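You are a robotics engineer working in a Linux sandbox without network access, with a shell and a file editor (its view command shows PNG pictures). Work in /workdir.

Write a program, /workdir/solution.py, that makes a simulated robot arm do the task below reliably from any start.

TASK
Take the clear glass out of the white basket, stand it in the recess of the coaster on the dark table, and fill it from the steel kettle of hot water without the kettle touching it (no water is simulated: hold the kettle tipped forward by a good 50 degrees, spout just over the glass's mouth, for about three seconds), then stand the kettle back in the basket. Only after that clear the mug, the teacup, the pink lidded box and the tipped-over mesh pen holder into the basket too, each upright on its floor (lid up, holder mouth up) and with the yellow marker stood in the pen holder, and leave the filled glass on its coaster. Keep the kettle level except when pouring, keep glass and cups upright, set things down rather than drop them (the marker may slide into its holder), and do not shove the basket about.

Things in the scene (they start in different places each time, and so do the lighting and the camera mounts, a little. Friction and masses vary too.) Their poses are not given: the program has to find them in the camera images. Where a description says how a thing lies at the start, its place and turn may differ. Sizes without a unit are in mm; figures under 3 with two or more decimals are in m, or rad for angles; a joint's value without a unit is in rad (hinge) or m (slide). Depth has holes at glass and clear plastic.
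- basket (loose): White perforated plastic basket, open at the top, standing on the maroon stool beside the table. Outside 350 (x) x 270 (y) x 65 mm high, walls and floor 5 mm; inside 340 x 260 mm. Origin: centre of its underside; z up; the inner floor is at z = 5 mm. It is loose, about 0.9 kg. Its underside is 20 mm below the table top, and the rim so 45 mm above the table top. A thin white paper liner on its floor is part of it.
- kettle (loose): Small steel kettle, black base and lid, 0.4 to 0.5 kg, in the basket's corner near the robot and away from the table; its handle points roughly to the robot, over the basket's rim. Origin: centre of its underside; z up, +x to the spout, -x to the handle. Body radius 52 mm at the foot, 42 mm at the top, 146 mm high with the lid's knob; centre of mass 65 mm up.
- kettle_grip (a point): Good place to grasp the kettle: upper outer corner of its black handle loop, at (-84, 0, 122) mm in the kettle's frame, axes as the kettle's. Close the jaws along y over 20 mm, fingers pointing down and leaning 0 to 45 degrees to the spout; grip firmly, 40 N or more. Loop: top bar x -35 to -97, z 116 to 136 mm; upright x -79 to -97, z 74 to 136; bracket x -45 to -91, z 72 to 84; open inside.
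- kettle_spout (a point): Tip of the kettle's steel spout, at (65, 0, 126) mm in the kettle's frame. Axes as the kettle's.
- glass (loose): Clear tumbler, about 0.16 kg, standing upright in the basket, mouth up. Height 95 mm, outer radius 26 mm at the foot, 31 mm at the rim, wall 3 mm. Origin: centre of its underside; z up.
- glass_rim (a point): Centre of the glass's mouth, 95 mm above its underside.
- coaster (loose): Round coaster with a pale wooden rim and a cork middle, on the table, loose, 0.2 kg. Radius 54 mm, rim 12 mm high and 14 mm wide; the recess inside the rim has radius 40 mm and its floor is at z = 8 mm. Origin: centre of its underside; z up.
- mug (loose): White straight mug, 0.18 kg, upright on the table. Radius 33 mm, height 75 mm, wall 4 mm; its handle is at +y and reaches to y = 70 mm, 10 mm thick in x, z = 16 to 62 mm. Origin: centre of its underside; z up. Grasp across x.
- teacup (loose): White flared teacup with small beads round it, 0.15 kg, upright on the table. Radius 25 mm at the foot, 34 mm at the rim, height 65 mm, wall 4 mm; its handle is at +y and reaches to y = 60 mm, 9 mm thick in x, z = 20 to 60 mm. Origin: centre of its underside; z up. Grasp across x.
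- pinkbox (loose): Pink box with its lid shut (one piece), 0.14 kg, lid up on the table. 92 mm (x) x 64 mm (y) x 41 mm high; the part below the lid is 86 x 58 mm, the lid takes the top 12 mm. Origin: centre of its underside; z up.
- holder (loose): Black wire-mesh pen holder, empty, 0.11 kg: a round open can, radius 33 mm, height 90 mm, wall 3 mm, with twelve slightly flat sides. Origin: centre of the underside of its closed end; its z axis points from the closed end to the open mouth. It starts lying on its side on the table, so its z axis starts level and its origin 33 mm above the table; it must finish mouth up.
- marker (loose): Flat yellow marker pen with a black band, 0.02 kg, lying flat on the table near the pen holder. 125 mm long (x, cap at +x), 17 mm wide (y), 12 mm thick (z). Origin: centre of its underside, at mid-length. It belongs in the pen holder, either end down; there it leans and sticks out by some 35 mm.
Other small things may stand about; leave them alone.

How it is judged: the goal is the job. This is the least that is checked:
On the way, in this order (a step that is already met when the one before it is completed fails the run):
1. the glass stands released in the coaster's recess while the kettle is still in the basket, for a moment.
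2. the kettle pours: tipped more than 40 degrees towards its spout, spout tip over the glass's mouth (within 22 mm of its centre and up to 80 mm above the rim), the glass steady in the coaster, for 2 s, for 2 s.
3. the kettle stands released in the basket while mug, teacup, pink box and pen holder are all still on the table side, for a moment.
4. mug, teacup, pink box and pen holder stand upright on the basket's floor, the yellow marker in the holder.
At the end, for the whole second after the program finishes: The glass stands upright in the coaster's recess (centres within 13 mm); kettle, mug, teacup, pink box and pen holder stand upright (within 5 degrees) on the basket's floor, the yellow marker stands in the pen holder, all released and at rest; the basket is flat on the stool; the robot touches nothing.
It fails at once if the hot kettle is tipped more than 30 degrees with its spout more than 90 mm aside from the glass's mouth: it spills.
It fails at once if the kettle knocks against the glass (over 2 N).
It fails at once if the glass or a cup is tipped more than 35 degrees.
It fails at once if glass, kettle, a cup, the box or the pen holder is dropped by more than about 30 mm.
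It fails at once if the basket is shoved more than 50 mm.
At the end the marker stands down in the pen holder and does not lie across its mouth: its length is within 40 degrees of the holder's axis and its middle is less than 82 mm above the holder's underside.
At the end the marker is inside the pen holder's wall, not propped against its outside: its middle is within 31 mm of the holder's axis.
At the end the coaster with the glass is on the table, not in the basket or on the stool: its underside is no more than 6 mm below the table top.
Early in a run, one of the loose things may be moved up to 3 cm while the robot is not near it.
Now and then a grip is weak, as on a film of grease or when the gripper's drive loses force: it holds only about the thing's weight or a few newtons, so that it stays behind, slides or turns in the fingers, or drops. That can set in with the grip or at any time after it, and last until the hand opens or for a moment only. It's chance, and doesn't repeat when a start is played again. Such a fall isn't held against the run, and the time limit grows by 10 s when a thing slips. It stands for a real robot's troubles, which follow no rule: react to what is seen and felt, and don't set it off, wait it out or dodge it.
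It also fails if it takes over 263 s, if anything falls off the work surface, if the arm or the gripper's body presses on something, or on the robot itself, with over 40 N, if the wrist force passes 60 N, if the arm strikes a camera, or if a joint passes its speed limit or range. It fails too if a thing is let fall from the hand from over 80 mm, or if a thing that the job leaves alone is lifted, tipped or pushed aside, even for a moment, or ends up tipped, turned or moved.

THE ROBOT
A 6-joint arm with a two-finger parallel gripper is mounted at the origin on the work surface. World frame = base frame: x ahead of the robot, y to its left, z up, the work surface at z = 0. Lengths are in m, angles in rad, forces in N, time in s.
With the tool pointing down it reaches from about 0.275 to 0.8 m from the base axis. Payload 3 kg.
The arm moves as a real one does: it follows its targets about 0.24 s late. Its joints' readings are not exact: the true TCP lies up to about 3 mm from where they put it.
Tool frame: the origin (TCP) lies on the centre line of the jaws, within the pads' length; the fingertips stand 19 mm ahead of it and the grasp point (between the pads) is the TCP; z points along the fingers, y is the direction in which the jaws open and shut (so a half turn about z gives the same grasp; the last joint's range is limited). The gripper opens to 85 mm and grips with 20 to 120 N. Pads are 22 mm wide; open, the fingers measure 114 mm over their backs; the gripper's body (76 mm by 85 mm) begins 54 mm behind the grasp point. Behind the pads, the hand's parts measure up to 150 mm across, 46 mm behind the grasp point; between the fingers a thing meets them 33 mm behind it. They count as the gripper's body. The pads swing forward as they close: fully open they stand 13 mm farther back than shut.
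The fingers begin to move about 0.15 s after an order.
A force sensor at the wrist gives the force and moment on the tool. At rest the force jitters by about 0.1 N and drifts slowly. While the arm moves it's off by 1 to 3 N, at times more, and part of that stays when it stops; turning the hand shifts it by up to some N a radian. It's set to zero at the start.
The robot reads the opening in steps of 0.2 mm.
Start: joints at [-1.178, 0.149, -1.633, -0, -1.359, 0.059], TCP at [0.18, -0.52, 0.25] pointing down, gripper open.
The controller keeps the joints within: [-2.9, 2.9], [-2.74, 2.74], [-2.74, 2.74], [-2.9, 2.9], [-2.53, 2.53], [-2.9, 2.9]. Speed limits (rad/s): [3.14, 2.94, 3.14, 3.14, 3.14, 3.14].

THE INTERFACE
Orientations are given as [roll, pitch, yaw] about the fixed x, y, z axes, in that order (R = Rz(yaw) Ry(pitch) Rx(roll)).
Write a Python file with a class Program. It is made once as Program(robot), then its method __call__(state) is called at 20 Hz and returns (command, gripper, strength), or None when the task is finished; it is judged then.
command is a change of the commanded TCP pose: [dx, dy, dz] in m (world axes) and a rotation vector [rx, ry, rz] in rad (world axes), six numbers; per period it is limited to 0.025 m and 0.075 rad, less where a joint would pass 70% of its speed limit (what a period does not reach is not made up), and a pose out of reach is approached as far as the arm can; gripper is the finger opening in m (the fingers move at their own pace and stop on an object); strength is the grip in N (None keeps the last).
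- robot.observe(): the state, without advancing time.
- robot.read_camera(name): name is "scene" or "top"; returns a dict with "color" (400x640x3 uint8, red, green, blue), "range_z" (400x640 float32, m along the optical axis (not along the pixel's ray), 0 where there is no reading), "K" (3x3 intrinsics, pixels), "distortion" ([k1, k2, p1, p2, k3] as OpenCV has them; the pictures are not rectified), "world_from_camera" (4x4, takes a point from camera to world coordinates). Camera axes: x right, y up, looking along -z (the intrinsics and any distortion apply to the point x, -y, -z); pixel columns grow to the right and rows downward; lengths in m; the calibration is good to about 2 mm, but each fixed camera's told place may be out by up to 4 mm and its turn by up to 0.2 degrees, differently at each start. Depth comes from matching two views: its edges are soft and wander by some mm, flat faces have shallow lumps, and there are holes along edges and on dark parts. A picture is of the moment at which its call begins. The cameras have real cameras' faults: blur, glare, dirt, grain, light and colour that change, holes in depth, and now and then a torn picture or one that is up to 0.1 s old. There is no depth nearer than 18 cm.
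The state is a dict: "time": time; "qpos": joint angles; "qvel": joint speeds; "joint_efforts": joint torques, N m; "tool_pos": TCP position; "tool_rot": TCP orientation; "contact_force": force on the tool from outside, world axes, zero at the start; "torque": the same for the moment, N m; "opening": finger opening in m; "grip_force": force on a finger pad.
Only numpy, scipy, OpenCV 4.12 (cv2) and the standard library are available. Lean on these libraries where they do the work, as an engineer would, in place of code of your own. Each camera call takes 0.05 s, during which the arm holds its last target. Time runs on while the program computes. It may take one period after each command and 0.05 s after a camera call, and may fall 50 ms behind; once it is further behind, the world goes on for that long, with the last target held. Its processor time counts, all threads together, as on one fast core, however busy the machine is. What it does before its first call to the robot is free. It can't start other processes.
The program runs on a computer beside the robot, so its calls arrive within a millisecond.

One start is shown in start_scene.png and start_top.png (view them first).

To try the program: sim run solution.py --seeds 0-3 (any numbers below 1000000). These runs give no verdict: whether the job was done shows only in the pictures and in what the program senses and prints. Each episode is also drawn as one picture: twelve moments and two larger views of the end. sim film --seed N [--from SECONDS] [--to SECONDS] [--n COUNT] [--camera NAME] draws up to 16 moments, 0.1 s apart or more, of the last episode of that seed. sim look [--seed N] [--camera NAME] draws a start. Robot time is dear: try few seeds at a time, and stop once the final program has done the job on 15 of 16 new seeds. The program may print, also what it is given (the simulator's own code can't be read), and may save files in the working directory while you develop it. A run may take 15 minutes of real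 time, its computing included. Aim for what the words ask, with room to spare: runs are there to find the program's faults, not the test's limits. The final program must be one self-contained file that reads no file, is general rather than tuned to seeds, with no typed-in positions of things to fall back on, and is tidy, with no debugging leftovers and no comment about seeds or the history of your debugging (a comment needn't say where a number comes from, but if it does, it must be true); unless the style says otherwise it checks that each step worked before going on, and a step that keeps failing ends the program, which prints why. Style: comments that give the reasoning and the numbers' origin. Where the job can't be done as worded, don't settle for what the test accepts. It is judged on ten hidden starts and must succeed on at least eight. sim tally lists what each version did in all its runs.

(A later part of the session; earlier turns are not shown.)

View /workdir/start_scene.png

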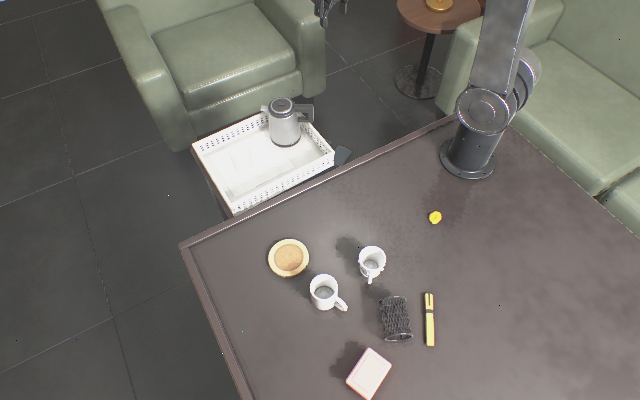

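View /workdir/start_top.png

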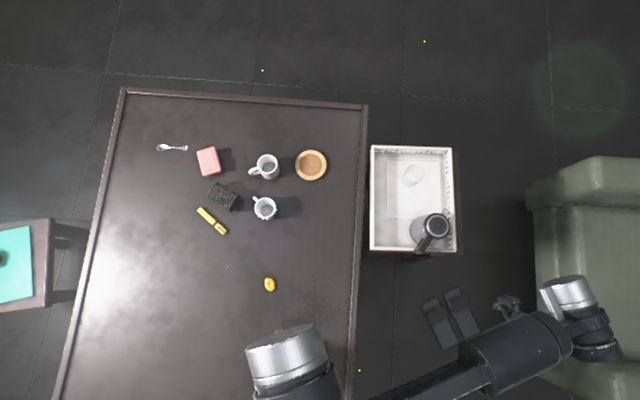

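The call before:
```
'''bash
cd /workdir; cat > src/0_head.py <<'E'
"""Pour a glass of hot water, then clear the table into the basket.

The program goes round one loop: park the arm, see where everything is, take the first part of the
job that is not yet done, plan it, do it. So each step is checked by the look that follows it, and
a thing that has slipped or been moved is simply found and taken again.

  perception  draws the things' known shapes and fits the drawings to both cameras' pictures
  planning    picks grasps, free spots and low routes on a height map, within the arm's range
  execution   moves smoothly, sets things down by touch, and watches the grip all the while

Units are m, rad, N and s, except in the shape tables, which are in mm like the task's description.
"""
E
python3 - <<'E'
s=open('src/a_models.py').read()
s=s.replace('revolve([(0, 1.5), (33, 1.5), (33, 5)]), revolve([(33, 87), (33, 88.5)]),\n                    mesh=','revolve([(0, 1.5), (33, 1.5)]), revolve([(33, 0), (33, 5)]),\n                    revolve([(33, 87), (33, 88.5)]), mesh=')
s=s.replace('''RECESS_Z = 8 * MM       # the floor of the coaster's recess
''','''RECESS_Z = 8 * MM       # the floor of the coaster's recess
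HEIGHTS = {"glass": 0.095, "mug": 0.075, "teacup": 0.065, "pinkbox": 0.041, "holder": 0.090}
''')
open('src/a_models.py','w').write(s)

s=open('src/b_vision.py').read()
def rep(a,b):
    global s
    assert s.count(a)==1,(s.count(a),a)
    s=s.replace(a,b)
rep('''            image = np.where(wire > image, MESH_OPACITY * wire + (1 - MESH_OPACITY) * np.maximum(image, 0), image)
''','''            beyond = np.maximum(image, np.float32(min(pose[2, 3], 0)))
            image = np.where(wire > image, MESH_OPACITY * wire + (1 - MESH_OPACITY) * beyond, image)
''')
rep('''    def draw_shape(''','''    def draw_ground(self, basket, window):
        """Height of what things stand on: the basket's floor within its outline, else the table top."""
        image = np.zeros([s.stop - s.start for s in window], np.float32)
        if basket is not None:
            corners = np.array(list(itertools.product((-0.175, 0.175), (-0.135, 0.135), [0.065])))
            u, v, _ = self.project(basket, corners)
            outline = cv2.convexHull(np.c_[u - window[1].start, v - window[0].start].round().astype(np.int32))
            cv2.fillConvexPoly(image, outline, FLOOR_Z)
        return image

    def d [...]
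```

```text
  0.0 s  DBG coaster [541. -58.] 0;
0 look 5.0 {'basket': 0.83, 'kettle': 0.95, 'mug': 0.87, 'teacup': 0.88, 'pinkbox': 0.97, 'holder': 0.93, 'glass': 0.99, 'coaster': 0.97, 'marker': 0.81} holder 50 521
  update 0.21
  0.0 s  DBG plan glass gap 97 grasp [ 0.648 -0.367  0.058 -0.468  0.   ] goal [ 0.541 -0.058  0.081 -0.468  0.   ]
  0.0 s  DBG plan kettle gap 201 grasp [ 0.413 -0.302  0.107 -1.032  0.349] goal [ 0.413 -0.302  0.107 -1.032  0.349]
   slow 1.03
         pour 1.15 [ 0.431 -0.256  0.185  1.062  0.349] [ 0.499 -0.133  0.257  1.062 -0.628] [ 0.541 -0.058]
  0.0 s  DBG plan teacup gap 21 grasp [ 0.491  0.09   0.043 -0.622  0.   ] goal [ 0.672 -0.377  0.028 -0.36   0.   ]
   slow 1.71
  0.0 s  DBG plan mug gap 27 grasp [ 0.585  0.179  0.053 -1.117  0.   ] goal [ 0.639 -0.265  0.038 -0.855  0.   ]
   slow 1.70
  0.0 s  DBG plan pinkbox gap 80 grasp [ 0.647  0.271  0.028 -0.173  0.   ] goal [ 0.555 -0.318  0.013  0.351  0.   ]
   slow 1.45
  0.0 s  DBG plan holder gap 385 grasp [ 0.549  0.398  0.037  0.875 -0.663] goal [0.452 0.325 0.076 1.137 0.908]
   slow 1.31
  0.0 s  DBG plan holder gap 294 grasp [0.454 0.329 0.068 0.613 0.   ] goal [ 0.486 -0.257  0.053  0.875  0.   ]
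   slow 1.07
  0.0 s  DBG plan marker gap 386 grasp [ 0.373  0.39   0.021  1.036 -0.698] goal [ 0.479 -0.244  0.104 -1.058  0.873]
  0.0 s  DBG coaster [491. -18.] 0;
1 look 4.0 {'basket': 0.84, 'kettle': 0.96, 'mug': 0.91, 'teacup': 0.9, 'pinkbox': 0.96, 'holder': 0.92, 'glass': 0.99, 'coaster': 0.96, 'marker': 0.79} holder 42 838
  update 0.19
  0.0 s  DBG plan glass gap 55 grasp [ 0.583 -0.287  0.058 -0.5    0.   ] goal [ 0.491 -0.018  0.081 -0.5    0.   ]
  0.0 s  DBG plan kettle gap 265 grasp [ 0.378 -0.336  0.107 -0.701  0.349] goal [ 0.378 -0.322  0.107 -0.701  0.349]
         pour 0.92 [ 0.377 -0.214  0.185  1.044  0.349] [ 0.447 -0.093  0.257  1.044 -0.628] [ 0.491 -0.018]
  0.0 s  DBG plan pinkbox gap 67 grasp [ 0.511  0.149  0.028 -0.713  0.   ] goal [ 0.58  -0.368  0.013 -0.713  0.   ]
   slow 1.12
  0.0 s  DBG plan teacup gap 123 grasp [0.671 0.168 0.043 0.88  0.   ] goal [ 0.64  -0.31   0.028  0.618  0.   ]
   slow 0.99
  0.0 s  DBG plan mug gap 43 grasp [ 0.57   0.376  0.053 -0.457  0.   ] goal [ 0.576 -0.257  0.038 -0.719  0.   ]
   slow 1.17
0 look 5.0 {'basket': 0.83, 'kettle': 0.95, 'mug': 0.87, 'teacup': 0.88, 'pinkbox': 0.97, 'holder': 0.93, 'glass': 0.99, 'coaster': 0.97, 'marker': 0.81} holder 50 521
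         pour 1.15 [ 0.431 -0.256  0.185  1.062  0.349] [ 0.499 -0.133  0.257  1.062 -0.628] [ 0.541 -0.058]
1 look 4.0 {'basket': 0.84, 'kettle': 0.96, 'mug': 0.91, 'teacup': 0.9, 'pinkbox': 0.96, 'holder': 0.92, 'glass': 0.99, 'coaster': 0.96, 'marker': 0.79} holder 42 838
         pour 0.92 [ 0.377 -0.214  0.185  1.044  0.349] [ 0.447 -0.093  0.257  1.044 -0.628] [ 0.491 -0.018]
2 look 4.2 {'basket': 0.85, 'kettle': 0.96, 'mug': 0.91, 'teacup': 0.87, 'pinkbox': 0.97, 'holder': 0.9, 'glass': 0.99, 'coaster': 0.97, 'marker': 0.79} holder 56 656
         pour 1.13 [ 0.451 -0.1    0.14   0.889  0.349] [ 0.539  0.009  0.257  0.889 -0.628] [0.594 0.076]
3 look 5.3 {'basket': 0.84, 'kettle': 0.97, 'mug': 0.91, 'teacup': 0.89, 'pinkbox': 0.97, 'holder': 0.9, 'glass': 0.99, 'coaster': 0.96, 'marker': 0.79} holder 59 894
         pour 1.04 [ 0.398 -0.088  0.14   0.4    0.349] [ 0.527 -0.034  0.257  0.4   -0.628] [0.607 0.   ]
4 look 4.6 {'basket': 0.85, 'kettle': 0.97, 'mug': 0.92, 'teacup': 0.88, 'pinkbox': 0.96, 'holder': 0.92, 'glass': 0.99, 'coaster': 0.97, 'marker': 0.82} holder 60 675
         pour 1.22 [ 0.326 -0.113  0.14   0.58   0.349] [ 0.444 -0.036  0.257  0.58  -0.628] [0.516 0.011]
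5 look 4.6 {'basket': 0.86, 'kettle': 0.95, 'mug': 0.88, 'teacup': 0.9, 'pinkbox': 0.97, 'holder': 0.92, 'glass': 0.99, 'coaster': 0.96, 'marker': 0.83} holder 85 655
         pour 0.94 [ 0.331 -0.07   0.14   0.435  0.349] [ 0.458 -0.011  0.257  0.435 -0.628] [0.537 0.026]
6 look 4.9 {'basket': 0.85, 'kettle': 0.96, 'mug': 0.9, 'teacup': 0.85, 'pinkbox': 0.98, 'holder': 0.93, 'glass': 0.99, 'coaster': 0.97, 'marker': 0.78} holder 49 793
         pour 0.95 [ 0.365 -0.086  0.14   0.401  0.349] [ 0.494 -0.031  0.257  0.401 -0.628] [0.574 0.003]
7 look 4.7 {'basket': 0.85, 'kettle': 0.96, 'mug': 0.9, 'teacup': 0.89, 'pinkbox': 0.96, 'holder': 0.92, 'glass': 0.98, 'coaster': 0.96, 'marker': 0.78} holder 31 498
         pour 1.22 [ 0.338 -0.116  0.14   0.534  0.349] [ 0.459 -0.045  0.257  0.534 -0.628] [ 0.534 -0.001]
8 look 4.9 {'basket': 0.87, 'kettle': 0.96, 'mug': 0.92, 'teacup': 0.88, 'pinkbox': 0.97, 'holder': 0.9, 'glass': 0.99, 'coaster': 0.96, 'marker': 0.78} holder 64 766
         pour 0.88 [ 0.293 -0.089  0.14   0.514  0.349] [ 0.415 -0.02   0.257  0.514 -0.628] [0.49  0.022]
9 look 4.7 {'basket': 0.87, 'kettle': 0.96, 'mug': 0.8, 'teacup': 0.85, 'pinkbox': 0.97, 'holder': 0.87, 'glass': 0.99, 'coaster': 0.96, 'marker': 0.86} holder 40 842
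         pour 1.08 [ 0.362 -0.052  0.14   0.171  0.349] [ 0.501 -0.029  0.257  0.171 -0.628] [ 0.586 -0.014]
10 look 2.8 {'basket': 0.86, 'kettle': 0.95, 'mug': 0.88, 'teacup': 0.91, 'pinkbox': 0.96, 'holder': 0.92, 'glass': 0.99, 'coaster': 0.97, 'marker': 0.81} holder 36 573
         pour 0.93 [ 0.355 -0.085  0.14   0.188  0.349] [ 0.493 -0.059  0.257  0.188 -0.628] [ 0.578 -0.043]
11 look 3.4 {'basket': 0.83, 'kettle': 0.95, 'mug': 0.89, 'teacup': 0.91, 'pinkbox': 0.97, 'holder': 0.9, 'glass': 0.99, 'coaster': 0.96, 'marker': 0.79} holder 37 671
         pour 0.63 [ 0.4   -0.122  0.14   0.904  0.349] [ 0.487 -0.012  0.257  0.904 -0.628] [0.54  0.056]
12 look 3.5 {'basket': 0.83, 'kettle': 0.95, 'mug': 0.88, 'teacup': 0.91, 'pinkbox': 0.97, 'holder': 0.92, 'glass': 0.99, 'coaster': 0.97, 'marker': 0.85} holder 40 654
         pour 0.91 [ 0.313 -0.084  0.14   0.538  0.349] [ 0.433 -0.012  0.257  0.538 -0.628] [0.508 0.032]
13 look 4.8 {'basket': 0.85, 'kettle': 0.96, 'mug': 0.93, 'teacup': 0.9, 'pinkbox': 0.98, 'holder': 0.92, 'glass': 0.99, 'coaster': 0.97, 'marker': 0.84} holder 46 639
         pour 1.06 [ 0.405 -0.227  0.185  1.005  0.349] [ 0.48  -0.109  0.257  1.005 -0.628] [ 0.526 -0.036]
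14 look 5.7 {'basket': 0.85, 'kettle': 0.97, 'mug': 0.89, 'teacup': 0.91, 'pinkbox': 0.96, 'holder': 0.9, 'glass': 0.99, 'coaster': 0.97, 'marker': 0.85} holder 84 728
         pour 0.89 [ 0.366 -0.047  0.14   0.138  0.349] [ 0.505 -0.027  0.257  0.138 -0.628] [ 0.591 -0.015]
15 look 4.9 {'basket': 0.86, 'kettle': 0.96, 'mug': 0.94, 'teacup': 0.87, 'pinkbox': 0.98, 'holder': 0.9, 'glass': 0.99, 'coaster': 0.97, 'marker': 0.79} holder 49 521
         pour 1.15 [ 0.364 -0.04   0.14  -0.009  0.349] [ 0.504 -0.041  0.257 -0.009 -0.628] [ 0.591 -0.042]
   slow 1.71
   slow 1.74
   slow 1.76
```

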